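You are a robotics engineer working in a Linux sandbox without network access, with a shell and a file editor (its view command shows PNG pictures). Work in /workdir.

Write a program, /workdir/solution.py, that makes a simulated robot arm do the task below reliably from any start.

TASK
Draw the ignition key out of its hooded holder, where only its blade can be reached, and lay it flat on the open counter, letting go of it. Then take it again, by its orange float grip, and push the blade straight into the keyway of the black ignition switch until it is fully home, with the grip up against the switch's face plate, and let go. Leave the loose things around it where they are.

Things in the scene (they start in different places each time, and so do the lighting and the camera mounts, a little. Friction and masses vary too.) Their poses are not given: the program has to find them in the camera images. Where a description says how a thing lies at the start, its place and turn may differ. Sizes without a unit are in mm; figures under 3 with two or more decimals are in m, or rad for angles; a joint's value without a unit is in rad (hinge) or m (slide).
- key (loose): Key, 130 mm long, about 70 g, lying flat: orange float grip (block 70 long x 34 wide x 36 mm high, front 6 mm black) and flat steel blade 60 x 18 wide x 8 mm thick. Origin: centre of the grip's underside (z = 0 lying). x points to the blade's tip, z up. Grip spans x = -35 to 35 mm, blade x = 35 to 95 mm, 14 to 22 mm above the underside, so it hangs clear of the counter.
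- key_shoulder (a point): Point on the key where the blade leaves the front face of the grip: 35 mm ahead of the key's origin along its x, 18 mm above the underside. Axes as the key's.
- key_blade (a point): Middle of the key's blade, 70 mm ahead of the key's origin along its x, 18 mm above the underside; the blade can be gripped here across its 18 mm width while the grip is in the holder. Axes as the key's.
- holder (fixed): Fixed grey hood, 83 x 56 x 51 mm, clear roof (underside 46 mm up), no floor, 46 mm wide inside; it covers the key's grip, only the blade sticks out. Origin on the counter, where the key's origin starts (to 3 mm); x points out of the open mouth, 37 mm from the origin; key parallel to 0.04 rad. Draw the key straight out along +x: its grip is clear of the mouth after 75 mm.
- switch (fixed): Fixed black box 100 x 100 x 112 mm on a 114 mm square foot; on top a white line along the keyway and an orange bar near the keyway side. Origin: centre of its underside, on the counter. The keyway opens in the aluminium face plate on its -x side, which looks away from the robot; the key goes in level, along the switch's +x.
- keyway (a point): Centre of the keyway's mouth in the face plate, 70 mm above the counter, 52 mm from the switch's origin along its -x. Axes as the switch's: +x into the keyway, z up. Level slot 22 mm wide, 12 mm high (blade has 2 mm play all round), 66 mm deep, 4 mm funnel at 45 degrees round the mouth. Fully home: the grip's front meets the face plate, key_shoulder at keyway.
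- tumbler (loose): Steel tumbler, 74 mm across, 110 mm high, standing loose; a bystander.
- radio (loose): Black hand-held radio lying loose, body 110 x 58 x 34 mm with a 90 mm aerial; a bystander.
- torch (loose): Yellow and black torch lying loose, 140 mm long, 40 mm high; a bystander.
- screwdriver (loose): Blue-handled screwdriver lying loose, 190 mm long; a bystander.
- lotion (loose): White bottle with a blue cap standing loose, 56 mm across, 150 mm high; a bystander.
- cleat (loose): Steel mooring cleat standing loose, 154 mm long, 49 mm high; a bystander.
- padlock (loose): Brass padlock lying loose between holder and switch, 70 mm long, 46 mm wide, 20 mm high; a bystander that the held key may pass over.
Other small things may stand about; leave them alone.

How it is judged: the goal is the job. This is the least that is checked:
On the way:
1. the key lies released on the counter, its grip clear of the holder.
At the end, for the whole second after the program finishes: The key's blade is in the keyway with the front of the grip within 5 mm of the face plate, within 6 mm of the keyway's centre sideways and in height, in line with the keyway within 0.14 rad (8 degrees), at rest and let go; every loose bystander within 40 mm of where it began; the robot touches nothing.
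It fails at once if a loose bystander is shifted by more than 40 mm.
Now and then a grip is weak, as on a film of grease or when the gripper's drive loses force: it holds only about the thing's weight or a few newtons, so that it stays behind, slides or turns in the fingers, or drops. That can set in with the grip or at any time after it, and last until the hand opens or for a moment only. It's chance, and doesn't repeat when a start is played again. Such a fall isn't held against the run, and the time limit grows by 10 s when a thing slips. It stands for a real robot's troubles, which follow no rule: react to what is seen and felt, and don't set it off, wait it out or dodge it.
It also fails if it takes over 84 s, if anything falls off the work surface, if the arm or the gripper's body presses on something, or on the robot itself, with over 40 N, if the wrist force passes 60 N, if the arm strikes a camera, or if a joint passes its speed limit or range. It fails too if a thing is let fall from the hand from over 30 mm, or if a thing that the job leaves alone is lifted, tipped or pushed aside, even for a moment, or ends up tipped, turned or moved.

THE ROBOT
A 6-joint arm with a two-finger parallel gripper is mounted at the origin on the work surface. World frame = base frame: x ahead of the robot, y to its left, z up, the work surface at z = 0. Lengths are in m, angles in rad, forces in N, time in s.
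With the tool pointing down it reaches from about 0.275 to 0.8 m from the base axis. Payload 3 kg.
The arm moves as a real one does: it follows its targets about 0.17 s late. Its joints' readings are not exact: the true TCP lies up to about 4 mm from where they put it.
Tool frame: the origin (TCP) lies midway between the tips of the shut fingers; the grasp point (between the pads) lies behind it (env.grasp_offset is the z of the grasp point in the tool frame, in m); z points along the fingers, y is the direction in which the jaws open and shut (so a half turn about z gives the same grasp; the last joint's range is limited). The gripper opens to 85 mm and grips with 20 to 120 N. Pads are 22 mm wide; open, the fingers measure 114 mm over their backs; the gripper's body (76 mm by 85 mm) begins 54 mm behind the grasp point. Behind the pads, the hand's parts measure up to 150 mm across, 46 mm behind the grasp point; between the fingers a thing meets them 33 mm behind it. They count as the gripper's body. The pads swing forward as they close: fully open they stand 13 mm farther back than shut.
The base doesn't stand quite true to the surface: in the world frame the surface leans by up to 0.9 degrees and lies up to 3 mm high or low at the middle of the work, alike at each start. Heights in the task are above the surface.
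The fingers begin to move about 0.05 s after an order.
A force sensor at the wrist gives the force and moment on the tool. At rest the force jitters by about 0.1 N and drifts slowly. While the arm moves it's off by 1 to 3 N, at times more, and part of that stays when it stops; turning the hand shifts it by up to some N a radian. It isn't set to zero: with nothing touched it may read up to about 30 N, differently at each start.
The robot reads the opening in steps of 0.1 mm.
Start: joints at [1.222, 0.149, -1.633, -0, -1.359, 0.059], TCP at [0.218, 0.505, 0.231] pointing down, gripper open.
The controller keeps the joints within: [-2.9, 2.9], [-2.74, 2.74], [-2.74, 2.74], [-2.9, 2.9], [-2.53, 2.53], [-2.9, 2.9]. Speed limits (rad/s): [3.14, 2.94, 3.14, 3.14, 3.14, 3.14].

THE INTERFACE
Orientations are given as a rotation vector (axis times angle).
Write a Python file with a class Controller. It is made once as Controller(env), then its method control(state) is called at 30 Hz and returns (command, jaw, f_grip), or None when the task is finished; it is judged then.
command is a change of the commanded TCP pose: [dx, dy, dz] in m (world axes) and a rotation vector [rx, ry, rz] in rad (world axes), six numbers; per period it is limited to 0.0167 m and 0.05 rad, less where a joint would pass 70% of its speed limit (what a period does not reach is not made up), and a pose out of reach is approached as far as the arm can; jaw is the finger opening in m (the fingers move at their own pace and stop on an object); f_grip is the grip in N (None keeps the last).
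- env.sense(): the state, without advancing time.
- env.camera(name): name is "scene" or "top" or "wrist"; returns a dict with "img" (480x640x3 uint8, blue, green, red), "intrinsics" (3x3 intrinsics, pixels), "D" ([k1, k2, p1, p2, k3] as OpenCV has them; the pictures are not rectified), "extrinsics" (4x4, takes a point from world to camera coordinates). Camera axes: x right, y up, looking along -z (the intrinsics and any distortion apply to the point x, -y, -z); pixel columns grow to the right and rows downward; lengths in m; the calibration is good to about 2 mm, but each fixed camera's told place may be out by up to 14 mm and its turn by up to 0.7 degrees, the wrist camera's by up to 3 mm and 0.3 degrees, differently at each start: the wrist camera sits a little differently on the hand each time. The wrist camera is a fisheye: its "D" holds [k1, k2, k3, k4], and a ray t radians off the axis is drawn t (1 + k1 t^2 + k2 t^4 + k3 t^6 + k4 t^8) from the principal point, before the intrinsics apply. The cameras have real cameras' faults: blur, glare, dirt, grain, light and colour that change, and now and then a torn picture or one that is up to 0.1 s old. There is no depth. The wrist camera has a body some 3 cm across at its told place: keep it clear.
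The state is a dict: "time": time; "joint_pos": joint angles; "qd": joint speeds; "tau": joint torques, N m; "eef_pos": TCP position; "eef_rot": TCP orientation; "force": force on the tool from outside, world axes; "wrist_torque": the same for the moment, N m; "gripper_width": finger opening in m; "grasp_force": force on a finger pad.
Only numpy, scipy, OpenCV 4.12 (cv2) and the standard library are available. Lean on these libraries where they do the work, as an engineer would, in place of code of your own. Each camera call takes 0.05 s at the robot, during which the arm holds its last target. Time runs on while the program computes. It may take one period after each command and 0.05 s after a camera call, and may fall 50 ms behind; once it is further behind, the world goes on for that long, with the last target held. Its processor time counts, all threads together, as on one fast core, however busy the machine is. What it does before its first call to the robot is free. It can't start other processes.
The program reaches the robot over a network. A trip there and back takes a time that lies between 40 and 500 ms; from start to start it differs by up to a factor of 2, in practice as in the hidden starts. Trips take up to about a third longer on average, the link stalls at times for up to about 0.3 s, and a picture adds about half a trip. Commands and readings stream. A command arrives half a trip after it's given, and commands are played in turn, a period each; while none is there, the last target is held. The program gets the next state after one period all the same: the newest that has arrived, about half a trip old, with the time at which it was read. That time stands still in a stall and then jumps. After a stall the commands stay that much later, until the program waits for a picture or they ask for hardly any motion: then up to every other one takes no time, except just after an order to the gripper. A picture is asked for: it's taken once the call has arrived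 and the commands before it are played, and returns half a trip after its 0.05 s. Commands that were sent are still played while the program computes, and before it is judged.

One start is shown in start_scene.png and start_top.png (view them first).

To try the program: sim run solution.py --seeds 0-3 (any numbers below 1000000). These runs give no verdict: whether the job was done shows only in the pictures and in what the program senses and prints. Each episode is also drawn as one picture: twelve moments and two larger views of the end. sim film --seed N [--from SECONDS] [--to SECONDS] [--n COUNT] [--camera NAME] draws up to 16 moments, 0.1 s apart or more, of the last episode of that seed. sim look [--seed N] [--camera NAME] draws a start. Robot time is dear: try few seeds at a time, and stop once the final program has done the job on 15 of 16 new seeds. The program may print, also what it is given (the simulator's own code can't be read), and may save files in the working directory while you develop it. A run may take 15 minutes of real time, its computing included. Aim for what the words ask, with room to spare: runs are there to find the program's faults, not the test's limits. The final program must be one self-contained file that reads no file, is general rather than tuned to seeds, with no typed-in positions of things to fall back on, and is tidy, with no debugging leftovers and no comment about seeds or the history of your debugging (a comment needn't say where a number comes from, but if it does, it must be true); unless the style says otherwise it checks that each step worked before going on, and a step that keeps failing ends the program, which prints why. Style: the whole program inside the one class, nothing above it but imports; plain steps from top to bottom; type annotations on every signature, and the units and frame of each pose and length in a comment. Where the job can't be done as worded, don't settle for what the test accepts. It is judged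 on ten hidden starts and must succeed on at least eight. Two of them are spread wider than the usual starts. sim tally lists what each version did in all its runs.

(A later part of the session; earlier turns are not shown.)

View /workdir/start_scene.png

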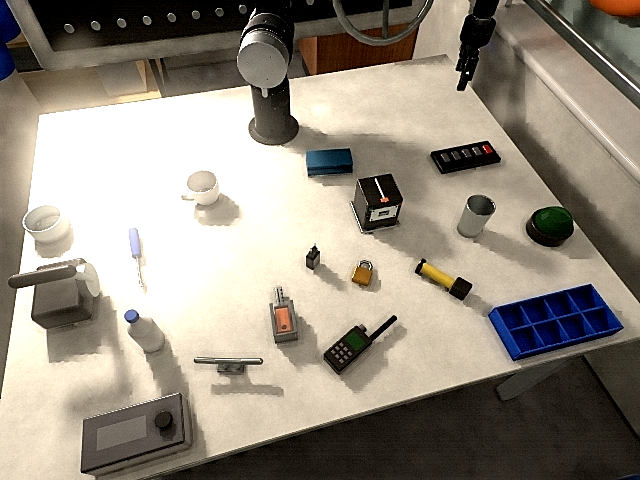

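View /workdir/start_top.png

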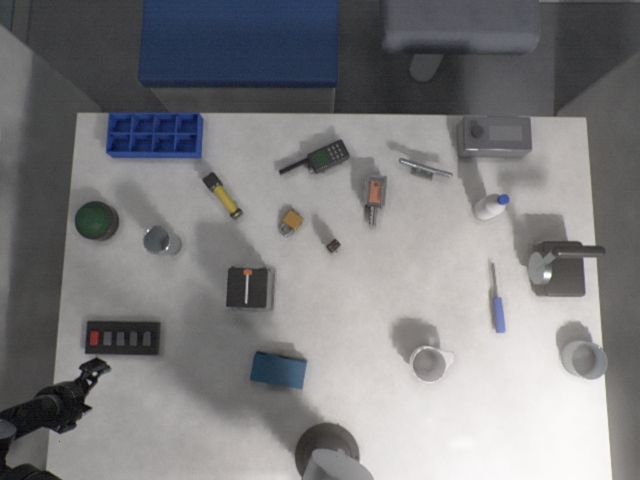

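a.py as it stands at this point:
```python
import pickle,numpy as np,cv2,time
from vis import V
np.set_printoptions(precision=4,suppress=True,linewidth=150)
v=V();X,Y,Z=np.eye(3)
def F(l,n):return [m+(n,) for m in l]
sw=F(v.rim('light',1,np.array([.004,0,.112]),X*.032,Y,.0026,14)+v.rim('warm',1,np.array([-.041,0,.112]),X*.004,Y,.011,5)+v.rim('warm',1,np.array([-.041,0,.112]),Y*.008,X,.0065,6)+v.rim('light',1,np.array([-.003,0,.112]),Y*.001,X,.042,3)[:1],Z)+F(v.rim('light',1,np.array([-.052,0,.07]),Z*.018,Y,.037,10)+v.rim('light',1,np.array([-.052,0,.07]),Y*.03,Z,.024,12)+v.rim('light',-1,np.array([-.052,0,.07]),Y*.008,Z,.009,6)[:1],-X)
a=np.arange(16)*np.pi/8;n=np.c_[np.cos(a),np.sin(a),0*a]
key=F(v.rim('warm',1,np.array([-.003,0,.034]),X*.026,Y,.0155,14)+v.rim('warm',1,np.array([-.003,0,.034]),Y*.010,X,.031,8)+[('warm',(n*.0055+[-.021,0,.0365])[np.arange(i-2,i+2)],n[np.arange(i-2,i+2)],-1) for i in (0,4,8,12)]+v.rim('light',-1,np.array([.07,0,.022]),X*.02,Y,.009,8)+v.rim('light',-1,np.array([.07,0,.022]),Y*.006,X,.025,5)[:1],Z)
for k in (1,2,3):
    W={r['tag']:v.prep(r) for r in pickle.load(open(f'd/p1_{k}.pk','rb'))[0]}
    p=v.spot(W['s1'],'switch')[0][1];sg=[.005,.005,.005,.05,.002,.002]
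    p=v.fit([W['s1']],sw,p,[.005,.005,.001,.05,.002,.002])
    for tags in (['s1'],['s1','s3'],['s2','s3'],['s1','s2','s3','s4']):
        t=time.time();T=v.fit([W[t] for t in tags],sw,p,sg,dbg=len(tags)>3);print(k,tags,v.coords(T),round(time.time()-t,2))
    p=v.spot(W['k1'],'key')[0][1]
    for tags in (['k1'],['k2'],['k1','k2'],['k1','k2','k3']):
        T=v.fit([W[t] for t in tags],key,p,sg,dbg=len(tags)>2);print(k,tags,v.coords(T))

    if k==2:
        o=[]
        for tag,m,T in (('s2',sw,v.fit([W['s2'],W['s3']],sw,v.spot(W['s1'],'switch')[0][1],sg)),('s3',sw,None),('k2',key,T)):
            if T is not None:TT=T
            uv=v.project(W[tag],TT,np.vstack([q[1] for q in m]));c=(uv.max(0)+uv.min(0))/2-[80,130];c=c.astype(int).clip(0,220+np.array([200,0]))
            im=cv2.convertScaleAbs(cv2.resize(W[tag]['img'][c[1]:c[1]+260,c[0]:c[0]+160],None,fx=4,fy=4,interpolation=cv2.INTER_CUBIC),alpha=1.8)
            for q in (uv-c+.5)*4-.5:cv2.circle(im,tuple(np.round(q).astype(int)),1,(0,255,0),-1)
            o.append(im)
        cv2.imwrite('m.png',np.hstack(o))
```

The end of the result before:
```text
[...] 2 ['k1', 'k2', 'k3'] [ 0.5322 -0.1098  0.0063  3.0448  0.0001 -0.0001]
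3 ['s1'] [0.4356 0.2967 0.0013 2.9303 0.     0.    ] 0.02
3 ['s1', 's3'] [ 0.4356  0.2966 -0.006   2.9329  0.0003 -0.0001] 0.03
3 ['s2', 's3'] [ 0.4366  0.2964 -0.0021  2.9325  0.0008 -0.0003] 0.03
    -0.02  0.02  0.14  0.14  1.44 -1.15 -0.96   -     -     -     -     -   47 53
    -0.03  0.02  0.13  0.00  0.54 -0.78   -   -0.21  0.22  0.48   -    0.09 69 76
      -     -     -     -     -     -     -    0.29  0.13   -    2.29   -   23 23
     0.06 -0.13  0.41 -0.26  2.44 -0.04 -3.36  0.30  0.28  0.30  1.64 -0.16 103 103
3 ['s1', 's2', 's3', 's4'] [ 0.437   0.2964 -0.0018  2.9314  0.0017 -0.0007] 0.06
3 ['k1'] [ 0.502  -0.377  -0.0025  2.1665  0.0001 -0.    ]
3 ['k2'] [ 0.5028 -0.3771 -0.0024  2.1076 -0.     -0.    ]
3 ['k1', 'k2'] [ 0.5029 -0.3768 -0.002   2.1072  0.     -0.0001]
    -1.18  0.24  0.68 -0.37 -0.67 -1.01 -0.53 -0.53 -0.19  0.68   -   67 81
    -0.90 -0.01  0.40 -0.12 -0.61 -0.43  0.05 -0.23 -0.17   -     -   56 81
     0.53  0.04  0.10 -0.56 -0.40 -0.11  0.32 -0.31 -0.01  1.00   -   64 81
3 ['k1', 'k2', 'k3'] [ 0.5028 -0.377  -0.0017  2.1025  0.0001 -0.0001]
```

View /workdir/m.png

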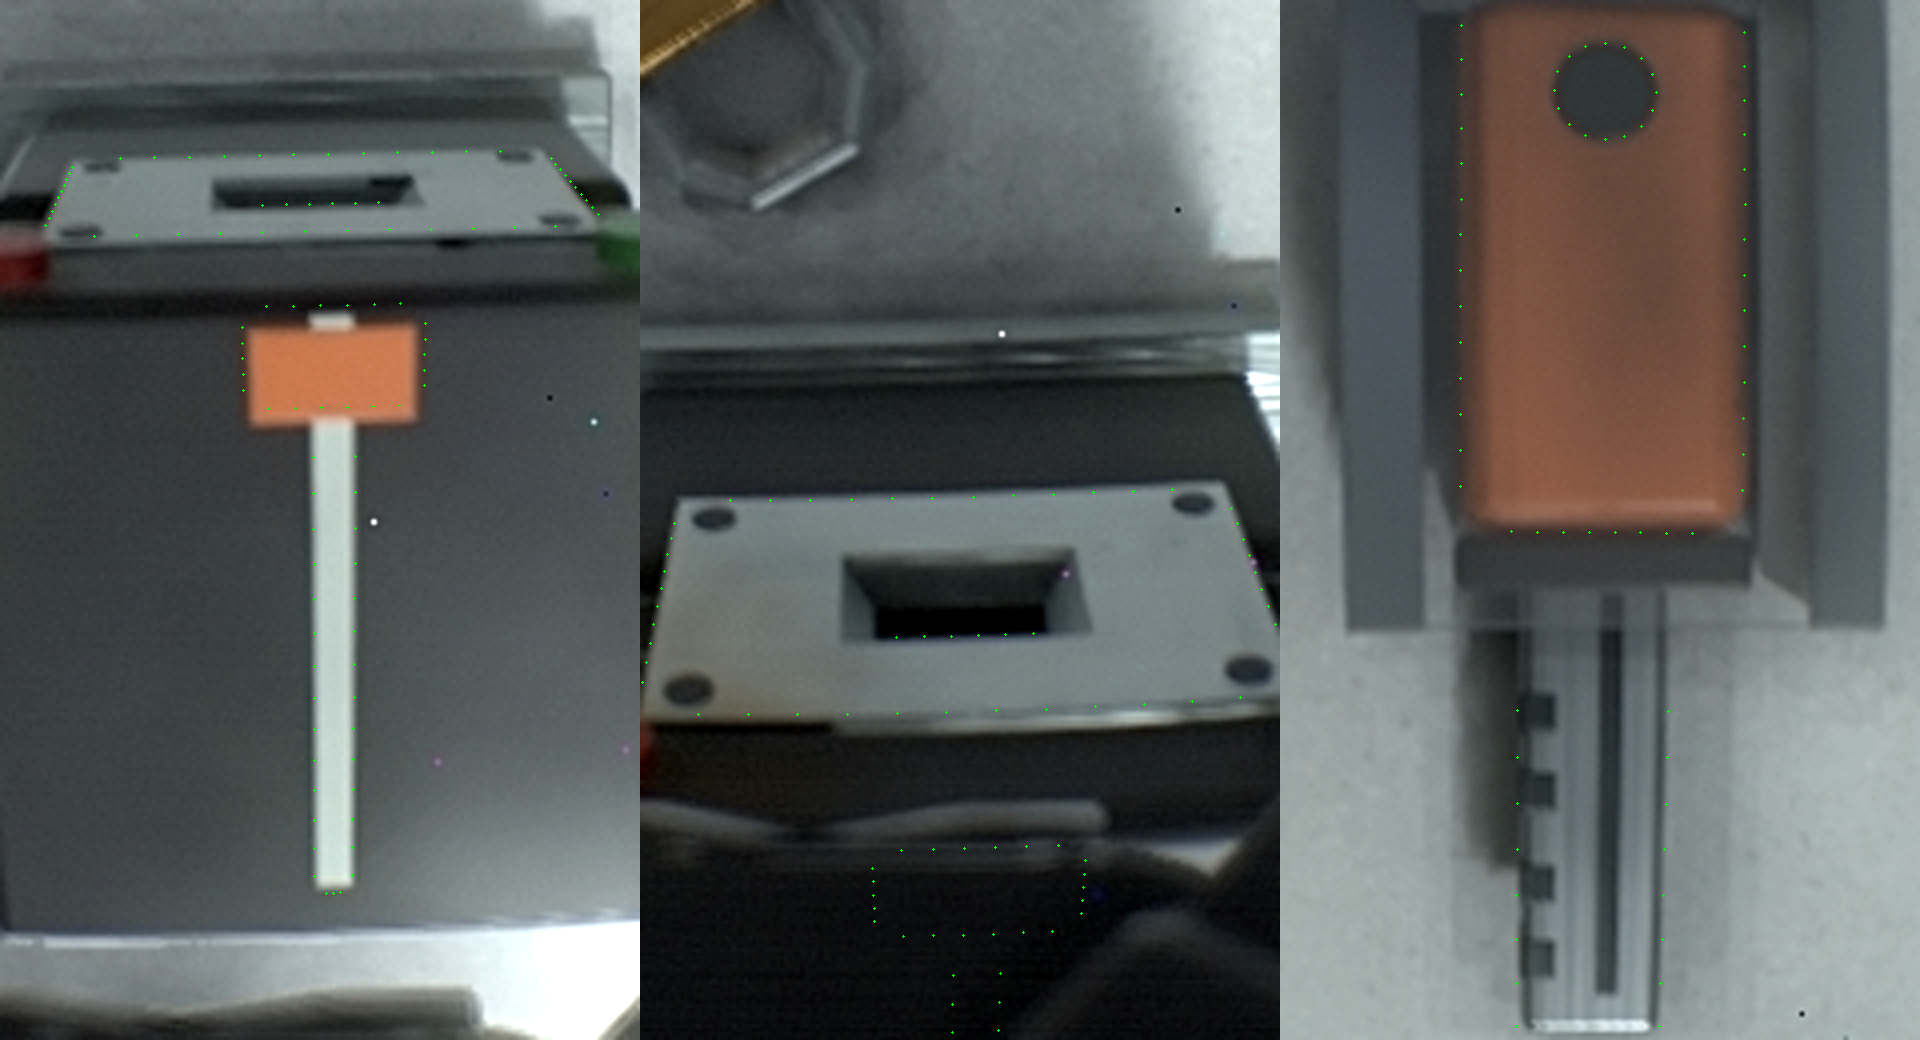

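```bash
cd /workdir; python3 - <<'E'
s=open('a.py').read()
a=s.index("sw=F(");b=s.index("a=np.arange(16)")
s=s[:a]+"""A=np.array
def disc(c,u,w,r):
    return [('light',A([A(c)+s*r*d]*2),A([s*d]*2),-1) for d in (u,w) for s in (1,-1)]
def grp(L): return [(L[0][i][0],np.vstack([l[i][1] for l in L]),np.vstack([l[i][2] for l in L]),L[0][i][3]) for i in range(len(L[0]))]
sw=F(v.rim('light',1,A([.003,0,.1125]),X*.032,Y,.0026,14)+v.rim('light',1,A([-.040,0,.113]),X*.004,Y,.010,5)+v.rim('light',1,A([-.040,0,.113]),Y*.007,X,.006,2)+v.rim('light',1,A([-.003,0,.1125]),Y*.001,X,.041,3)[:1],Z)+F(v.rim('light',1,A([-.052,0,.07]),Z*.018,Y,.037,10)+v.rim('light',1,A([-.052,0,.07]),Y*.03,Z,.025,12)[1:]+v.rim('light',-1,A([-.052,0,.07]),Y*.008,Z,.010,6)[:1]+disc([-.0525,.0315,.051],Y,Z,.003)+disc([-.0525,-.0315,.089],Y,Z,.003),-X)
"""+s[b:]
open('a.py','w').write(s)
E
python3 a.py | grep -v "'k" | awk 'NF>14 || /s[0-9]/'
```

```text
1 ['s1'] [ 0.5297  0.0862  0.0001 -3.1322  0.0001 -0.    ] 0.02
1 ['s1', 's3'] [ 0.53    0.086   0.     -3.1376  0.0003  0.0008] 0.03
1 ['s2', 's3'] [ 0.5308  0.0856  0.0012 -3.133   0.0003  0.0003] 0.03
    -0.43  0.50 -0.14  0.69  0.70 -0.01  0.16   -     -     -     -     -     -     -     -     -     -     -     -   45 45
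    -0.00  0.00  0.24  0.13  0.82 -0.46   -     -     -     -     -     -     -     -     -     -     -     -     -   40 40
      -     -     -     -     -     -     -    0.53  0.28 -0.40  0.20  0.41 -1.09  0.25 -1.05   -     -     -   -1.79 46 46
     0.28 -0.29  0.37 -0.13  0.20  0.29 -1.42  0.14  0.73  0.37 -0.58 -0.15 -0.73 -0.68 -0.00 -1.08  0.27  0.35 -0.75 99 99
1 ['s1', 's2', 's3', 's4'] [ 0.5299  0.0858 -0.0007 -3.1323  0.0008  0.    ] 0.05
2 ['s1'] [ 0.5366  0.054  -0.001  -3.1166  0.0001  0.    ] 0.02
2 ['s1', 's3'] [ 0.5368  0.0537 -0.0014 -3.1229  0.0004  0.001 ] 0.03
2 ['s2', 's3'] [ 0.5379  0.0533  0.0003 -3.1207  0.0004  0.0009] 0.03
    -0.55  0.54 -0.53  0.66  1.05 -0.42  0.31   -     -     -     -     -     -     -     -     -     -     -     -   45 45
    -0.00 -0.14  0.02  0.10  0.92 -0.50 -0.37   -     -     -     -     -     -     -     -     -     -     -     -   45 45
      -     -     -     -     -     -     -    0.69 -0.08  0.02 -0.33  0.59 -1.14  0.00 -0.83 -0.32 -0.49  1.12 -1.19 54 54
     0.01 -0.42  0.02 -0.38  0.57 -0.25 -1.34  0.16  0.52  0.01 -0.40  0.17 -0.60 -0.23 -0.49 -0.73  0.10  0.87 -1.10 99 99
2 ['s1', 's2', 's3', 's4'] [ 0.5373  0.0534 -0.0006 -3.1179  0.0012  0.0008] 0.06
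3 ['s1'] [ 0.4359  0.2965 -0.0038  2.9301  0.0001  0.    ] 0.02
3 ['s1', 's3'] [ 0.4365  0.2964 -0.0035  2.932   0.0004  0.0001] 0.03
3 ['s2', 's3'] [ 0.4368  0.2963 -0.0028  2.9343  0.0007 -0.0002] 0.03
    -0.00  0.00  0.14 -0.00  1.28 -0.99  0.17   -     -     -     -     -     -     -     -     -     -     -     -   45 45
    -0.14  0.00  0.13  0.00  0.44 -0.28   -   -0.27  0.15   -    0.03   -     -     -     -   -1.11 -0.42  1.63 -1.72 63 63
      -     -     -     -     -     -     -    0.31  0.13  0.52   -    0.15 -0.61 -0.74 -0.01   -     -     -     -   31 31
    -0.00 -0.14  0.27 -0.13 -0.00  0.52 -1.88  0.16  0.14 -0.25 -0.39  0.16 -0.65 -0.23 -0.49 -0.66  0.00  0.54 -0.56 99 99
3 ['s1', 's2', 's3', 's4'] [ 0.4371  0.2963 -0.0023  2.9325  0.001  -0.0004] 0.06
```

```bash
cd /workdir; cat > solution.py <<'E'
from typing import Any, Generator, Sequence

import cv2
import numpy as np
from scipy import ndimage
from scipy.optimize import least_squares
from scipy.spatial.transform import Rotation


class Controller:
    """Draws the key from its holder, lays it down, takes it by the grip and pushes it into the switch.

    Lengths are in m, angles in rad, forces in N and times in s. A pose is a 4x4 matrix in the world
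    frame unless its comment names another. The key and switch frames are those of the task. The hand
    frame sits at the TCP with z up the fingers, y along the jaws and x away from the wrist camera,
    so that it is parallel to the frame of a key that it holds.

    A step is a generator that yields one command a period; a step that keeps failing raises
    RuntimeError, which ends the program.
    """

    Step = Generator[np.ndarray, None, Any]
    View = dict[str, Any]

    PERIOD = 1 / 30  # s
    TOOL_TO_HAND = np.diag([-1.0, 1.0, -1.0, 1.0])  # the hand's pose in the tool frame

    # Key frame, m
    SHOULDER = np.array([0.035, 0.0, 0.018])
    BLADE_LENGTH = 0.060
    BLADE_HOLD = np.array([0.068, 0.0, 0.007])  # TCP when holding the blade
    GRIP_HOLD = np.array([0.0, 0.0, 0.009])  # TCP when holding the grip
    DRAW = 0.095  # how far the key is drawn along its x
    DRAWN_ENOUGH = 0.084  # least travel along its x that counts as clear of the holder

    # Switch frame, m
    KEYWAY = np.array([-0.052, 0.0, 0.070])
    STAND_OFF = 0.014  # from the blade's tip to the face plate before the push
    SIDE_LANE = 0.150  # sideways distance from the switch at which the key is carried past it

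    # TCP heights above the counter, m
    LOOK_HEIGHT = 0.175  # clears the tallest bystander
    CARRY_HEIGHT = 0.095  # the held key clears the holder and the low bystanders

    # Jaw openings in m, grips in N
    WIDE = 0.085
    AROUND_GRIP = 0.056
    AROUND_BLADE = 0.044
    FIRM = 60.0
    LIGHT = 20.0

    def __init__(self, env: Any) -> None:
        self.env = env
        self.state: dict[str, Any] = {}
        self.target = np.eye(4)  # commanded hand pose
        self.jaw = self.WIDE
        self.grip = self.FIRM
        self.hand_to_camera = np.eye(4)  # takes a point from the hand frame to the wrist camera's
        self.edges = {"key": self.key_edges(), "switch": self.switch_edges()}
        self.steps = self.job()

    def control(self, state: dict[str, Any]) -> tuple[np.ndarray, float, float] | None:
        self.state = state
        try:
            return next(self.steps), self.jaw, self.grip
        except StopIteration:
            return None
        except RuntimeError as reason:
            print(f"Stopped: {reason}")
            return None

    # ------------------------------------------------------------------ the job

    def job(self) -> Step:
        self.target = self.hand()
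        self.hand_to_camera = self.view("wrist")["to_camera"] @ self.target
        views = [self.view("top"), self.view("scene")]

        switch = yield from self.measure_switch(self.survey(views, "switch"))
        guesses = [guess for guess in self.survey(views, "key") if self.distance(guess, switch) > 0.09]
        key = yield from self.measure_key(guesses, self.BLADE_HOLD)
        key = yield from self.draw_out(key)
        yield from self.seat(key, switch)
        print("Done: the key is home.")

    def measure_switch(self, guesses: list[np.ndarray]) -> Step:
        """Returns the switch's pose from one wrist picture of its top and one of its face plate."""
        for guess in guesses[:2] * 2:
            yield from self.travel(guess @ self.frame(x=0.02, z=0.19))
            above = self.view("wrist")
            switch = self.spot_near(above, "switch", guess, 0.08)
            if switch is None:
                continue
            yield from self.travel(switch @ self.frame(x=-0.105, z=0.115), direct=True)
            for _ in range(2):
                fitted, support = self.fit([above, self.view("wrist")], "switch", switch, 0.005, 0.002)
                if support > 0.6:
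                    return fitted
        raise RuntimeError("the switch was not found")

    def measure_key(self, guesses: list[np.ndarray], hold: np.ndarray, tilt: float = 0.002) -> Step:
        """Returns the key's pose from two wrist pictures and leaves the hand over `hold` (key frame, m).

        `tilt` (rad) is how far from level the key is expected to lie.
        """
        for guess in guesses[:2] * 2:
            x, y, z, yaw = self.coords(guess)[:4]
            if np.cos(yaw - np.arctan2(y, x)) > 0:
                yaw += np.pi  # look with the camera on the far side, where the last joint is mid-range
            self.jaw = self.AROUND_GRIP
            yield from self.travel(self.frame(x, y, self.LOOK_HEIGHT, yaw) @ self.frame(x=0.065 - hold[0]))
            high = self.view("wrist")
            key = self.spot_near(high, "key", guess, 0.15)
            if key is None:
                continue
            key, _ = self.fit([high], "key", key, 0.005, 0.002)
            yield from self.travel(key @ self.frame(x=hold[0], z=0.075), direct=True)
            for _ in range(2):
                fitted, support = self.fit([high, self.view("wrist")], "key", key, 0.005 + 0.1 * tilt, tilt)
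                if support > 0.5:
                    return fitted
        raise RuntimeError("the key was not found")

    def draw_out(self, start: np.ndarray) -> Step:
        """Draws the key from its pose `start` in the holder, lets go, and returns where it lies."""
        key = start
        for _ in range(4):
            left = self.DRAW - (np.linalg.inv(start) @ key)[0, 3]  # m still to draw
            if (yield from self.grasp(key, self.BLADE_HOLD, self.AROUND_BLADE, 0.018)):
                yield from self.move([self.target @ self.frame(z=0.003)], 0.03)
                yield from self.slide(left, 0.06, 20.0)
                yield from self.move([self.target @ self.frame(z=-0.003)], 0.02, 10.0)
                key = self.target @ self.frame(*-self.BLADE_HOLD)
            yield from self.release(self.AROUND_BLADE)
            key = yield from self.measure_key([key], self.GRIP_HOLD)
            if (np.linalg.inv(start) @ key)[0, 3] > self.DRAWN_ENOUGH:
                return key
            print("The key is not clear of the holder yet; drawing again.")
        raise RuntimeError("the key does not come out of the holder")

    def seat(self, key: np.ndarray, switch: np.ndarray) -> Step:
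        """Takes the key from the counter and puts it home, starting over from wherever a slip leaves it."""
        home = switch @ self.frame(*(self.KEYWAY - self.SHOULDER))  # the key's pose when home
        rest = key  # the key's pose on a patch of counter that is known to be free
        for _ in range(5):
            tilt = 0.1
            if not (yield from self.grasp(key, self.GRIP_HOLD, self.AROUND_GRIP, 0.034)):
                print("The grasp missed the grip.")
            elif self.in_keyway(key, home):
                yield from self.push_home(-(np.linalg.inv(home) @ key)[0, 3])
                key = home
            else:
                key = yield from self.carry_in(key, home, rest)
            yield from self.release(self.AROUND_GRIP)

            key = yield from self.measure_key([key], self.GRIP_HOLD, tilt)
            gap = -(np.linalg.inv(home) @ key @ self.frame(*self.SHOULDER))[0, 3] + self.SHOULDER[0]
            if self.in_keyway(key, home) and gap < 0.0025:
                return
            print("The key is not home yet; taking it again.")
        raise RuntimeError("the key could not be put home")

    def carry_in(self, key: np.ndarray, home: np.ndarray, rest: np.ndarray) -> Step:
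        """Carries the grasped key to the keyway and pushes it in; returns the pose where it should now be."""
        held = np.linalg.inv(self.hand()) @ key  # the key's pose in the hand frame
        seen, _ = self.fit([self.view_in_hand()], "key", held, 0.005, 0.05)
        held = self.frame(held[0, 3], seen[1, 3], held[2, 3])  # the jaws have centred the key
        to_hand = np.linalg.inv(held)

        yield from self.move([self.frame(z=0.02) @ self.target], 0.08)
        yield from self.settle()
        if self.slipped(seen):
            print("The key slipped as it was lifted.")
            yield from self.lay_down(key @ to_hand)
            return key

        reach = self.BLADE_LENGTH + self.STAND_OFF  # m from the start of the push to home
        ready = home @ self.frame(x=-reach) @ to_hand
        yield from self.move(self.route(self.target, ready, home) + [ready], 0.22, holding=True)
        yield from self.settle()
        for rise in (0.0, 0.004, -0.004):
            if self.empty() or self.slipped(seen):
                break
            yield from self.travel(ready @ self.frame(z=rise), direct=True)
            if (yield from self.push_home(reach)):
                return home
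            print("The blade did not go in.")
            yield from self.slide((np.linalg.inv(self.target) @ ready)[0, 3], 0.05, 25.0)
            yield from self.settle()

        if not self.empty():
            print("Laying the key down for a fresh grasp.")
            back = self.route(rest @ to_hand, self.target, home)[::-1]
            yield from self.move([self.frame(z=0.03) @ pose for pose in back], 0.22, holding=True)
        if self.empty():
            print("The key was dropped.")
            x, y, _, yaw = self.coords(self.hand())[:4]
            return self.frame(x, y, rest[2, 3], yaw)
        yield from self.lay_down(rest @ to_hand)
        return rest

    def route(self, pick: np.ndarray, ready: np.ndarray, home: np.ndarray) -> list[np.ndarray]:
        """Hand poses from above `pick` round the switch to above `ready`, given the key's `home` pose."""
        start, end = self.coords(pick), self.coords(ready)
        height = home[2, 3] - (self.KEYWAY - self.SHOULDER)[2] + self.CARRY_HEIGHT
        along, across = (np.linalg.inv(home) @ pick)[:2, 3]  # m from home, switch axes
        lane = np.sign(across) * self.SIDE_LANE
        corners = []
        if along > -0.06:
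            corners = [(-0.04, lane), (-0.08, 0.55 * lane)]
        places = [(home @ self.frame(*corner))[:2, 3] for corner in corners] + [end[:2]]
        return [self.frame(*start[:2], height, start[3])] + [self.frame(*xy, height, end[3]) for xy in places]

    def push_home(self, distance: float) -> Step:
        """Pushes the held key `distance` (m) forward to the face plate; False if it is blocked on the way."""
        start = self.target
        unloaded = self.state["force"]
        stages = [(distance - self.BLADE_LENGTH + 0.010, 0.015), (distance - 0.005, 0.035), (distance + 0.005, 0.006)]
        for end, speed in stages:  # m from the start, m/s: through the funnel, along the slot, up to the plate
            left = end - (np.linalg.inv(start) @ self.target)[0, 3]
            if left > 0 and not (yield from self.slide(left, speed, 9.0, unloaded)):
                break
        yield from self.settle()
        return (np.linalg.inv(start) @ self.hand())[0, 3] > distance - 0.025

    def in_keyway(self, key: np.ndarray, home: np.ndarray) -> bool:
        x, y, z, yaw = self.coords(np.linalg.inv(home) @ key)[:4]
        return bool(x > -self.BLADE_LENGTH and abs(y) < 0.012 and abs(z) < 0.02 and abs(yaw) < 0.2)

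    # ------------------------------------------------------------------ the gripper

    def grasp(self, key: np.ndarray, hold: np.ndarray, opening: float, width: float) -> Step:
        """Grips the key at `hold` (key frame, m); True if the jaws stop at the part's `width` (m)."""
        self.jaw, self.grip = opening, self.FIRM
        goal = key @ self.frame(*hold)
        if self.distance(goal, self.target) > 0.02:
            yield from self.travel(goal @ self.frame(z=0.065), direct=True)
        yield from self.move([goal @ self.frame(z=0.04), goal], 0.07, 10.0)
        yield from self.settle()
        if np.linalg.norm(self.hand()[:3, 3] - goal[:3, 3]) > 0.008:
            return False
        self.jaw = 0.0
        yield from self.await_jaws(opening - 0.004)
        return abs(self.state["gripper_width"] - width) < 0.004

    def release(self, opening: float) -> Step:
        """Opens the jaws to `opening` (m) with the hand at rest."""
        yield from self.settle()
        self.jaw = opening
        for _ in range(60):
            yield np.zeros(6)
            if self.state["gripper_width"] > opening - 0.003:
                return
        raise RuntimeError("the gripper does not open")

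    def await_jaws(self, below: float) -> Step:
        """Waits until the closing jaws have stopped at less than `below` (m)."""
        history = []  # (s, m)
        for _ in range(75):
            yield np.zeros(6)
            now, width = self.state["time"], self.state["gripper_width"]
            history.append((now, width))
            if width < below and any(now - then > 0.25 and abs(width - old) < 0.0003 for then, old in history):
                return

    def lay_down(self, goal: np.ndarray) -> Step:
        """Lowers the hand to `goal` with a light grip, so that the counter levels a key that has turned."""
        yield from self.move([self.frame(z=0.02) @ goal], 0.06, 12.0)
        self.grip = self.LIGHT
        yield from self.move([goal], 0.02, 12.0)

    def empty(self) -> bool:
        return self.state["gripper_width"] < 0.025

    def slipped(self, seen: np.ndarray) -> bool:
        """Whether two pictures in a row show the key away from its pose `seen` (hand frame)."""
        for _ in range(2):
            view = self.view_in_hand()
            now, support = self.fit([view], "key", seen, 0.005, 0.05)
            points = self.edges["key"]["point"]
            points = points[points[:, 0] < -0.012]  # the part of the grip that sticks out behind the pads
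            shift = np.linalg.norm(self.project(view, now, points) - self.project(view, seen, points), axis=1)
            if support > 0.5 and shift.mean() < 2.5:  # pixels
                return False
        return True

    # ------------------------------------------------------------------ the arm

    def hand(self) -> np.ndarray:
        """The hand's measured pose."""
        tool = self.frame(*self.state["eef_pos"])
        tool[:3, :3] = Rotation.from_rotvec(self.state["eef_rot"]).as_matrix()
        return tool @ self.TOOL_TO_HAND

    def command(self, pose: np.ndarray) -> np.ndarray:
        """The command that takes the commanded hand pose to `pose`."""
        turn = Rotation.from_matrix(pose[:3, :3] @ self.target[:3, :3].T).as_rotvec()
        change = np.r_[pose[:3, 3] - self.target[:3, 3], turn]
        self.target = pose
        return change

    def travel(self, goal: np.ndarray, direct: bool = False) -> Step:
        """Brings the hand to rest at `goal`, rising first unless `direct`, and checks that it got there."""
        rise = 0.0 if direct else max(0.0, self.LOOK_HEIGHT - self.target[2, 3])
        path = [self.frame(z=rise) @ self.target, goal]
        for _ in range(3):
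            if not (yield from self.move(path, 0.18 if direct else 0.32)):
                raise RuntimeError("the hand ran into something")
            yield from self.settle()
            if np.linalg.norm(self.hand()[:3, 3] - goal[:3, 3]) < 0.004:
                return
            self.target, path = self.hand(), [goal]  # part of the motion was cut off
        raise RuntimeError("a pose is out of the arm's reach")

    def move(self, path: Sequence[np.ndarray], speed: float, limit: float = 25.0, holding: bool = False) -> Step:
        """Moves through the hand poses of `path` at `speed` (m/s), rounding the corners.

        Stops and returns False if the force changes by `limit` (N) or, when `holding`, the key is lost.
        """
        knots = np.array([self.coords(pose) for pose in [self.target, *path]])
        inward = np.arctan2(knots[:, 1], knots[:, 0]) + np.pi
        knots[:, 3] = inward + (knots[:, 3] - inward + np.pi) % (2 * np.pi) - np.pi  # spares the last joint's stop
        legs = np.diff(knots, axis=0)
        durations = np.maximum(np.linalg.norm(legs[:, :3], axis=1) / speed, np.linalg.norm(legs[:, 3:], axis=1) / 0.9)
        times = np.r_[0.0, np.cumsum(durations + 1e-6)]
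        clock = np.arange(-4, times[-1] / self.PERIOD + 5) * self.PERIOD
        samples = np.column_stack([np.interp(clock, times, column) for column in knots.T])
        unloaded = self.state["force"]
        for sample in ndimage.uniform_filter1d(samples, 9, axis=0, mode="nearest"):
            yield self.command(self.frame(*sample))
            if np.linalg.norm(self.state["force"] - unloaded) > limit:
                yield from self.back_off()
                return False
            if holding and self.empty():
                return False
        return True

    def slide(self, distance: float, speed: float, limit: float, unloaded: np.ndarray | None = None) -> Step:
        """Moves `distance` (m) along the hand's x at `speed` (m/s), giving way sideways and in height.

        Stops and returns False if the force along x is `limit` (N) off its `unloaded` value (world axes).
        """
        unloaded = self.state["force"] if unloaded is None else unloaded
        count = int(abs(distance) / speed / self.PERIOD) + 1
        for _ in range(count):
            force = self.target[:3, :3].T @ (self.state["force"] - unloaded)  # hand axes
            if abs(force[0]) > limit or np.linalg.norm(force) > 30.0:
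                yield from self.back_off()
                return False
            excess = force[1:] - np.clip(force[1:], -3.0, 3.0)  # beyond the sensor's error in motion
            give = np.clip(0.0004 * excess, -0.005, 0.005) * self.PERIOD
            yield self.command(self.target @ self.frame(distance / count, *give))
        return True

    def back_off(self) -> Step:
        """Takes back the part of the commanded motion that the hand had not made when it met something."""
        reached = self.hand()
        start, end = self.target[:3, 3], reached[:3, 3]
        for place in np.linspace(start, end, int(np.linalg.norm(end - start) / 0.012) + 2)[1:]:
            yield self.command(self.frame(*(place - self.target[:3, 3])) @ self.target)

    def settle(self) -> Step:
        """Waits until the arm has caught up with its target and is at rest, or cannot get any nearer."""
        start = self.state["time"]
        for _ in range(75):
            yield np.zeros(6)
            waited = self.state["time"] - start
            error = np.linalg.norm(self.state["eef_pos"] - self.target[:3, 3])
            if np.abs(self.state["qd"]).max() < 0.02 and waited > 0.2 and (error < 0.0012 or waited > 1.0):
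                return

    # ------------------------------------------------------------------ the cameras

    def view(self, name: str) -> View:
        """Takes a picture and splits it into maps that depend little on the light's strength and colour."""
        shot = self.env.camera(name)
        image = cv2.GaussianBlur(cv2.medianBlur(shot["img"], 3).astype(np.float32), (0, 0), 0.8)
        pixels = image[::4, ::4].reshape(-1, 3)
        level = pixels.sum(axis=1)
        low, high = np.percentile(level, [55, 90])
        counter = np.median(pixels[(level >= low) & (level <= high)], axis=0) + 1.0
        blue, green, red = cv2.split(image / counter)
        orange = np.minimum(red - green - 0.6 * (green - blue), 4 * (green - blue)) / (red + 0.2)
        return {
            "light": (blue + green + red) / 3,
            "warm": (red - blue) / (red + 0.15),
            "orange": np.maximum(orange, 0),  # not yellow, brass or red
            "K": shot["intrinsics"],
            "D": shot["D"],
            "lens": cv2.fisheye if name == "wrist" else cv2,
            "to_camera": np.diag([1.0, -1.0, -1.0, 1.0]) @ shot["extrinsics"],  # world to OpenCV's camera axes
            "opening": self.state["gripper_width"],
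        }

    def view_in_hand(self) -> View:
        """A wrist view whose poses are in the hand frame."""
        return self.view("wrist") | {"to_camera": self.hand_to_camera}

    def project(self, view: View, pose: np.ndarray, points: np.ndarray) -> np.ndarray:
        """Pixels of `points` (m, in the frame of the thing at `pose`)."""
        matrix = view["to_camera"] @ pose
        rays = (points @ matrix[:3, :3].T + matrix[:3, 3]).reshape(-1, 1, 3)
        return view["lens"].projectPoints(rays, np.zeros(3), np.zeros(3), view["K"], view["D"])[0][:, 0]

    def survey(self, views: list[View], thing: str) -> list[np.ndarray]:
        """Rough poses of `thing`, best first; a match that a second camera shares counts for more."""
        matches = [match for view in views for match in self.spot(view, thing, 0.0) if match[0] > 0.5]
        guesses: list[np.ndarray] = []
        backing = [score + sum(s - 0.5 for s, other in matches if self.distance(pose, other) < 0.05)
                   for score, pose in matches]
        for index in np.argsort(backing)[::-1]:
            if all(self.distance(matches[index][1], guess) > 0.05 for guess in guesses):
                guesses.append(matches[index][1])
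        return guesses

    def spot_near(self, view: View, thing: str, guess: np.ndarray, radius: float) -> np.ndarray | None:
        """The best good match of `thing` within `radius` (m) of the pose `guess`, if there is one."""
        matches = [match for match in self.spot(view, thing, guess[2, 3]) if self.distance(match[1], guess) < radius]
        score, pose = max(matches, key=lambda match: match[0], default=(0.0, None))
        return pose if score > 0.63 else None

    def template(self, thing: str, cell: float) -> dict[str, Any]:
        """How `thing` looks from above, on a grid of `cell` (m) in its own frame."""
        if thing == "key":
            x, y = np.meshgrid(np.arange(-0.06, 0.111, cell), np.arange(-0.03, 0.031, cell))
            orange = (abs(x + 0.003) < 0.031) & (abs(y) < 0.015) & (np.hypot(x + 0.021, y) > 0.006)
            blade = (x > 0) & (x < 0.095) & (abs(y) < 0.009)
            light = np.where((abs(x) < 0.035) & (abs(y) < 0.017), 0.15 + 0.55 * orange, 0.8 - 0.4 * blade)
            top, mark, blur, weight = 0.036, -0.002, 0.012, 0.25
        else:
            x, y = np.meshgrid(np.arange(-0.06, 0.061, cell), np.arange(-0.06, 0.061, cell))
            orange = (abs(x + 0.040) < 0.0065) & (abs(y) < 0.0105)
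            line = (abs(x + 0.004) < 0.043) & (abs(y) < 0.0026)
            light = np.where((abs(x) < 0.05) & (abs(y) < 0.05), np.maximum(0.6 * orange, line), 0.6)
            top, mark, blur, weight = 0.112, -0.040, 0.005, 0.6
        return {
            "maps": {name: (share, cv2.GaussianBlur(image.astype(np.float32), (0, 0), 1))
                     for name, share, image in (("orange", 1 - weight, orange), ("light", weight, light))},
            "corner": np.array([x[0, 0], y[0, 0]]),  # m, of the grid's first cell
            "top": top,  # m, height of the face that is matched
            "mark": np.array([mark, 0.0]),  # m, middle of the orange patch
            "blur": blur,  # m, about a third of that patch's width
        }

    def spot(self, view: View, thing: str, base: float) -> list[tuple[float, np.ndarray]]:
        """(score, pose) of `thing` standing at height `base` (m), for each of the most orange places."""
        cell, slack = 0.002, 4  # m, cells
        template = self.template(thing, cell)
        plane = np.array([[cell, 0, 0], [0, cell, -0.8], [0, 0, base + template["top"]], [0, 0, 1]])  # cell to world
        to_plane = np.linalg.inv((view["to_camera"] @ plane)[:3])
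        maps = view["lens"].initUndistortRectifyMap(view["K"], view["D"], to_plane, np.eye(3), (480, 800), cv2.CV_32FC1)
        flat = {name: cv2.remap(view[name], *maps, cv2.INTER_LINEAR) for name in template["maps"]}
        heat = cv2.GaussianBlur(flat["orange"], (0, 0), template["blur"] / cell)
        rows, columns = np.nonzero((heat == cv2.dilate(heat, np.ones((21, 21)))) & (heat > 0.004))

        matches = []
        for peak in np.argsort(-heat[rows, columns])[:5]:
            trials = []
            for yaw in np.arange(0, 2 * np.pi, np.pi / 30):
                turn = self.frame(yaw=yaw)[:2, :2]
                corner = [columns[peak], rows[peak]] + turn @ ((template["corner"] - template["mark"]) / cell - slack)
                scores = 0.0
                for name, (share, image) in template["maps"].items():
                    size = (image.shape[1] + 2 * slack, image.shape[0] + 2 * slack)
                    patch = cv2.warpAffine(flat[name], np.c_[turn, corner], size,
                                           flags=cv2.INTER_LINEAR | cv2.WARP_INVERSE_MAP)
                    scores = scores + share * cv2.matchTemplate(patch, image, cv2.TM_CCOEFF_NORMED)
                _, score, _, offset = cv2.minMaxLoc(scores)
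                origin = plane @ [*(corner + turn @ (offset - template["corner"] / cell)), 1]
                trials.append((score, origin[0], origin[1], yaw))
            score, x, y, yaw = max(trials)
            matches.append((score, self.frame(x, y, base, yaw)))
        return matches

    def fit(self, views: list[View], thing: str, guess: np.ndarray, lift: float, tilt: float) -> tuple[np.ndarray, float]:
        """Refines the pose `guess` until the thing's edges lie on those in the wrist `views`.

        `lift` (m) and `tilt` (rad) say how wrong the guess may be in height and in pitch and roll.
        Returns the pose and the share of the edge points in sight that agree with it.
        """
        edges = self.edges[thing]
        spread = np.array([0.005, 0.005, lift, 0.05, tilt, tilt])
        change = np.zeros(6)  # of the guess, in its own frame, in units of spread

        def misfit(trial: np.ndarray) -> np.ndarray:
            pose = guess @ self.frame(*(trial * spread))
            return np.concatenate([np.sum((self.project(view, pose, edges["point"]) - pixels) * normals, axis=1)
                                   for view, (pixels, normals, _, _) in zip(views, traces)])

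        for reach in (10, 6, 4, 4):  # pixels
            traces = [self.trace(view, edges, guess @ self.frame(*(change * spread)), reach) for view in views]
            found = np.concatenate([trace[3] for trace in traces])
            for _ in range(3):
                weights = found / np.hypot(1.5, 6 * misfit(change) / reach)
                change = least_squares(lambda trial: np.r_[weights * misfit(trial), trial], change, max_nfev=3).x
        in_sight = sum(trace[2].sum() for trace in traces)
        support = np.sum(found & (abs(misfit(change)) < 2.0)) / max(in_sight, 20)
        return guess @ self.frame(*(change * spread)), float(support)

    def trace(self, view: View, edges: dict[str, np.ndarray], pose: np.ndarray, reach: int) -> tuple[np.ndarray, ...]:
        """Looks for each edge point within `reach` pixels of where `pose` puts it in a wrist view.

        Returns the pixels found, the edges' normals in the picture, which are in sight and which were found.
        """
        points = edges["point"]
        pixels = self.project(view, pose, points)
        along = self.project(view, pose, points + 0.001 * np.cross(edges["darker"], edges["face"])) - pixels
        normals = along[:, ::-1] * [1, -1] / np.linalg.norm(along, axis=1, keepdims=True)
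        darker = self.project(view, pose, points + 0.001 * edges["darker"]) - pixels
        normals *= np.sign(np.sum(darker * normals, axis=1, keepdims=True))

        offsets = np.arange(-reach, reach + 0.1, 0.25)
        grid = (pixels[:, None] + offsets[None, :, None] * normals[:, None]).astype(np.float32)
        profiles = cv2.remap(view[edges["map"]], grid, None, cv2.INTER_CUBIC)
        fall = -4 * ndimage.gaussian_filter1d(profiles, 2.5, axis=1, order=1, mode="nearest")  # per pixel
        best = fall.argmax(axis=1)

        to_eye = np.linalg.inv(view["to_camera"] @ pose)[:3, 3] - points
        facing = np.sum(to_eye * edges["face"], axis=1) > 0.3 * np.linalg.norm(to_eye, axis=1)
        column, row = (pixels - view["K"][:2, 2]).T
        between_fingers = (abs(column) < min(1450 * view["opening"] - 8, 100)) & (row < 165)
        in_sight = facing & (abs(column) < 310) & (row > -235) & ((row < 48) | between_fingers)
        found = in_sight & (fall.max(axis=1) > 0.015) & (abs(offsets[best]) < reach - 0.6)
        return pixels + offsets[best, None] * normals, normals, in_sight, found

    def key_edges(self) -> dict[str, Any]:
        """Outline of the grip's orange top and of the dark dot on it (key frame, m)."""
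        x, y, z = np.eye(3)
        parts = [self.line([-0.003, side * 0.0157, 0.034], 0.026 * x, side * y, z, 14) for side in (1, -1)]
        parts += [self.line([-0.003 + end * 0.0312, 0, 0.034], 0.010 * y, end * x, z, 8) for end in (1, -1)]
        parts.append(self.dot([-0.021, 0, 0.0365], 0.0057, x, z, 14))
        return dict(zip(("point", "darker", "face"), np.concatenate(parts, axis=1)), map="warm")

    def switch_edges(self) -> dict[str, Any]:
        """The line and bar on top, and the face plate's outline, mouth and screws (switch frame, m)."""
        x, y, z = np.eye(3)
        parts = [self.line([0.038, 0, 0.1125], 0.001 * y, x, z, 3),
                 self.line([-0.052, 0, 0.045], 0.030 * y, -z, -x, 12),
                 self.line([-0.052, 0, 0.080], 0.008 * y, -z, -x, 8)]
        for side in (1, -1):
            parts += [self.line([0.003, side * 0.0026, 0.1125], 0.032 * x, side * y, z, 14),
                      self.line([-0.0396, side * 0.010, 0.113], 0.004 * x, side * y, z, 5),
                      self.line([-0.052, side * 0.037, 0.070], 0.018 * z, side * y, -x, 10)]
            for end in (1, -1):
                parts += [self.line([-0.0396 + end * 0.006, side * 0.0065, 0.113], 0.0015 * y, end * x, z, 2),
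                          self.dot([-0.0525, side * 0.032, 0.070 + end * 0.0197], 0.0027, y, -x, 4)]
        return dict(zip(("point", "darker", "face"), np.concatenate(parts, axis=1)), map="light")

    @staticmethod
    def line(middle: Sequence[float], half: np.ndarray, darker: np.ndarray, face: np.ndarray, count: int) -> np.ndarray:
        """Points (m) from `middle - half` to `middle + half`, with the way to the dark side and the face's normal."""
        return np.array(np.broadcast_arrays(middle + np.linspace(-half, half, count), darker, face))

    @staticmethod
    def dot(middle: Sequence[float], radius: float, axis: np.ndarray, face: np.ndarray, count: int) -> np.ndarray:
        """The same for the rim of a dark dot of `radius` (m); `axis` is any direction in its face."""
        outward = Rotation.from_rotvec(np.outer(np.arange(count) * 2 * np.pi / count, face)).apply(axis)
        return np.array(np.broadcast_arrays(middle + radius * outward, -outward, face))

    # ------------------------------------------------------------------ poses

    @staticmethod
    def frame(x: float = 0.0, y: float = 0.0, z: float = 0.0,
              yaw: float = 0.0, pitch: float = 0.0, roll: float = 0.0) -> np.ndarray:
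        """The pose at x, y, z (m), turned about its z, then y, then x (rad)."""
        pose = np.eye(4)
        pose[:3, :3] = Rotation.from_euler("ZYX", [yaw, pitch, roll]).as_matrix()
        pose[:3, 3] = x, y, z
        return pose

    @staticmethod
    def coords(pose: np.ndarray) -> np.ndarray:
        """The inverse of `frame`."""
        return np.r_[pose[:3, 3], Rotation.from_matrix(pose[:3, :3]).as_euler("ZYX")]

    @staticmethod
    def distance(one: np.ndarray, other: np.ndarray) -> float:
        """Level distance (m) between two poses."""
        return float(np.linalg.norm(one[:2, 3] - other[:2, 3]))
E
cat > wrap.py <<'E'

import pickle as _pk, os as _os
_Base=Controller
class _Env:
    def __init__(s,e): s.e=e; s.pics=[]
    def camera(s,n):
        r=s.e.camera(n); s.pics.append(dict(r,cam=n,st=s.e.sense())); return r
class Controller(_Base):
    def __init__(s,env):
        np.set_printoptions(precision=4,suppress=True,linewidth=160)
        s.log=[]; s.fits=[]; super().__init__(_Env(env))
    def P(s,*a): print(f"{s.state['time']:5.1f}",*a)
    def control(s,st):
        try: r=super().control(st)
        except Exception:
            import traceback; print(traceback.format_exc()); r=None
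        s.log.append((st,s.target.copy(),s.jaw))
        if r is None:
            n=f"d/r{len(_os.listdir('d'))}_{_os.getpid()}_{int(abs(s.log[0][0]['force'][0])*1e3)}.pk"; _pk.dump((s.env.pics,s.log,s.fits),open(n,'wb')); print(n)
        return r
    def fit(s,views,thing,guess,*a):
        r=super().fit(views,thing,guess,*a); s.fits.append((len(s.env.pics)-1,thing,guess,r,views[-1]['to_camera']))
        if VERB or r[1]<.7: s.P('fit',thing,len(views),s.coords(r[0]),round(r[1],2))
        return r
    def spot_near(s,view,thing,guess,radius):
        m=sorted([(round(a,2),round(s.distance(b,guess),3)) for a,b in s.spot(view,thing,guess[2,3])])[::-1][:2] if VERB else 0
        r=super().spot_near(view,thing,guess,radius)
        if VERB or r is None: s.P('spot',thing,m,r is not None)
        return r
    def grasp(s,*a):
        r=yield from super().grasp(*a)
        if VERB or not r: s.P('grasp',r,round(s.state['gripper_width'],4),round(s.state['grasp_force'],1))
        return r
    def push_home(s,d):
        t=s.target;f=s.state['force'];n=len(s.log)
        r=yield from super().push_home(d)
        F=np.array([t[:3,:3].T@(l[0]['force']-f) for l in s.log[n:]])
        s.P('push',r,'past home mm',(((np.linalg.inv(t)@s.hand())[:3,3]-[d,0,0])*1e3).round(1),'Fmax',F.max(0).round(1),F.min(0).round(1),'end',F[-1].round(1))
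        return r
    def in_keyway(s,key,home):
        c=s.coords(np.linalg.inv(home)@key)
        if abs(c[1])<.03:s.P('key-home',(c[:3]*1e3).round(1),c[3:].round(3))
        return super().in_keyway(key,home)
E
cat > go.sh <<'E'
(cat solution.py; echo "VERB=${V:-1}"; cat wrap.py $3) > dev.py; sim run dev.py --seeds $1
E
sh go.sh 1-2
```

```text
seed 1: ran (19.13 s, 1.74 s of it while the program computed)
  peaks (forces smoothed over 0.04 s; joint_speed as a share of its limit): {'wrist_N': 1.8, 'joint_speed': 0.28}
  printed:
      4.0 spot switch [(0.9, 0.018), (0.46, 0.143)] True
      6.5 fit switch 2 [ 0.5369  0.0537 -0.001  -3.125   0.0001  0.0009] 0.99
      9.1 spot key [(0.79, 0.025), (0.6, 0.226)] True
      9.1 fit key 1 [ 0.539  -0.1103  0.0043 -0.0931 -0.0001 -0.    ] 0.76
    Stopped: a pose is out of the arm's reach
    d/r4_7982_1085.pk
seed 2: ran (47.15 s, 2.38 s of it while the program computed)
  peaks (forces smoothed over 0.04 s; joint_speed as a share of its limit): {'wrist_N': 25.8, 'joint_speed': 0.21}
  printed:
      3.7 spot switch [(0.92, 0.012), (0.41, 0.344)] True
      6.0 fit switch 2 [ 0.4363  0.2969 -0.0037  2.9309  0.0003 -0.0002] 1.0
     10.1 spot key [(0.88, 0.008)] True
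     10.1 fit key 1 [ 0.5022 -0.3753 -0.0046  2.1244 -0.0001 -0.    ] 0.76
     12.1 fit key 2 [ 0.5027 -0.3765 -0.0028  2.1405 -0.0001 -0.    ] 0.68
     14.7 grasp True 0.0163 60.4
     20.2 spot key [(0.88, 0.002), (0.47, 0.169)] True
     20.2 fit key 1 [ 0.451  -0.2975  0.0056  2.13   -0.      0.    ] 0.83
     22.6 fit key 2 [ 0.451  -0.2985  0.0017  2.1328 -0.0001 -0.    ] 0.75
     25.2 grasp True 0.0329 63.0
     25.2 fit key 1 [-0.001   0.0009 -0.0117 -0.0112  0.0171 -0.002 ] 0.86
     25.8 fit key 1 [-0.0008  0.0007 -0.0117 -0.0117  0.0105 -0.0072] 0.86
     30.7 fit key 1 [-0.0011  0.0003 -0.0106 -0.0165  0.0163 -0.0111] 0.83
     34.4 push False past home mm [-50.5  -3.    3.1] Fmax [ 2.4 10.1  8.5] [-9.6 -1.3 -0.9] end [2.3 9.6 0.4]
    The blade did not go in.
     35.4 fit key 1 [-0.001   0.0005 -0.0107 -0.0143  0.015  -0.0071] 0.84
     41.5 push True past home mm [-0.9 -0.9  1.6] Fmax [0.3 1.5 0.7] [-16.   -0.6  -2. ] end [-16.    1.5  -2. ]
     43.5 spot key [(0.71, 0.004), (0.46, 0.309)] True
     43.5 fit key 1 [ 0.5234  0.2797  0.0473  2.9186 -0.     -0.    ] 0.86
     45.4 fit key 2 [ 0.5206  0.2803  0.0445  2.9275 -0.116  -0.006 ] 0.84
     45.4 key-home [ 1.1 -1.4 -3.8] [-0.003 -0.116 -0.006]
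    Done: the key is home.
    d/r5_7983_281.pk
seed 1 drawn, picture: /workdir/pics/film_6_1.png
seed 2 drawn, picture: /workdir/pics/film_6_2.png
2 run
```

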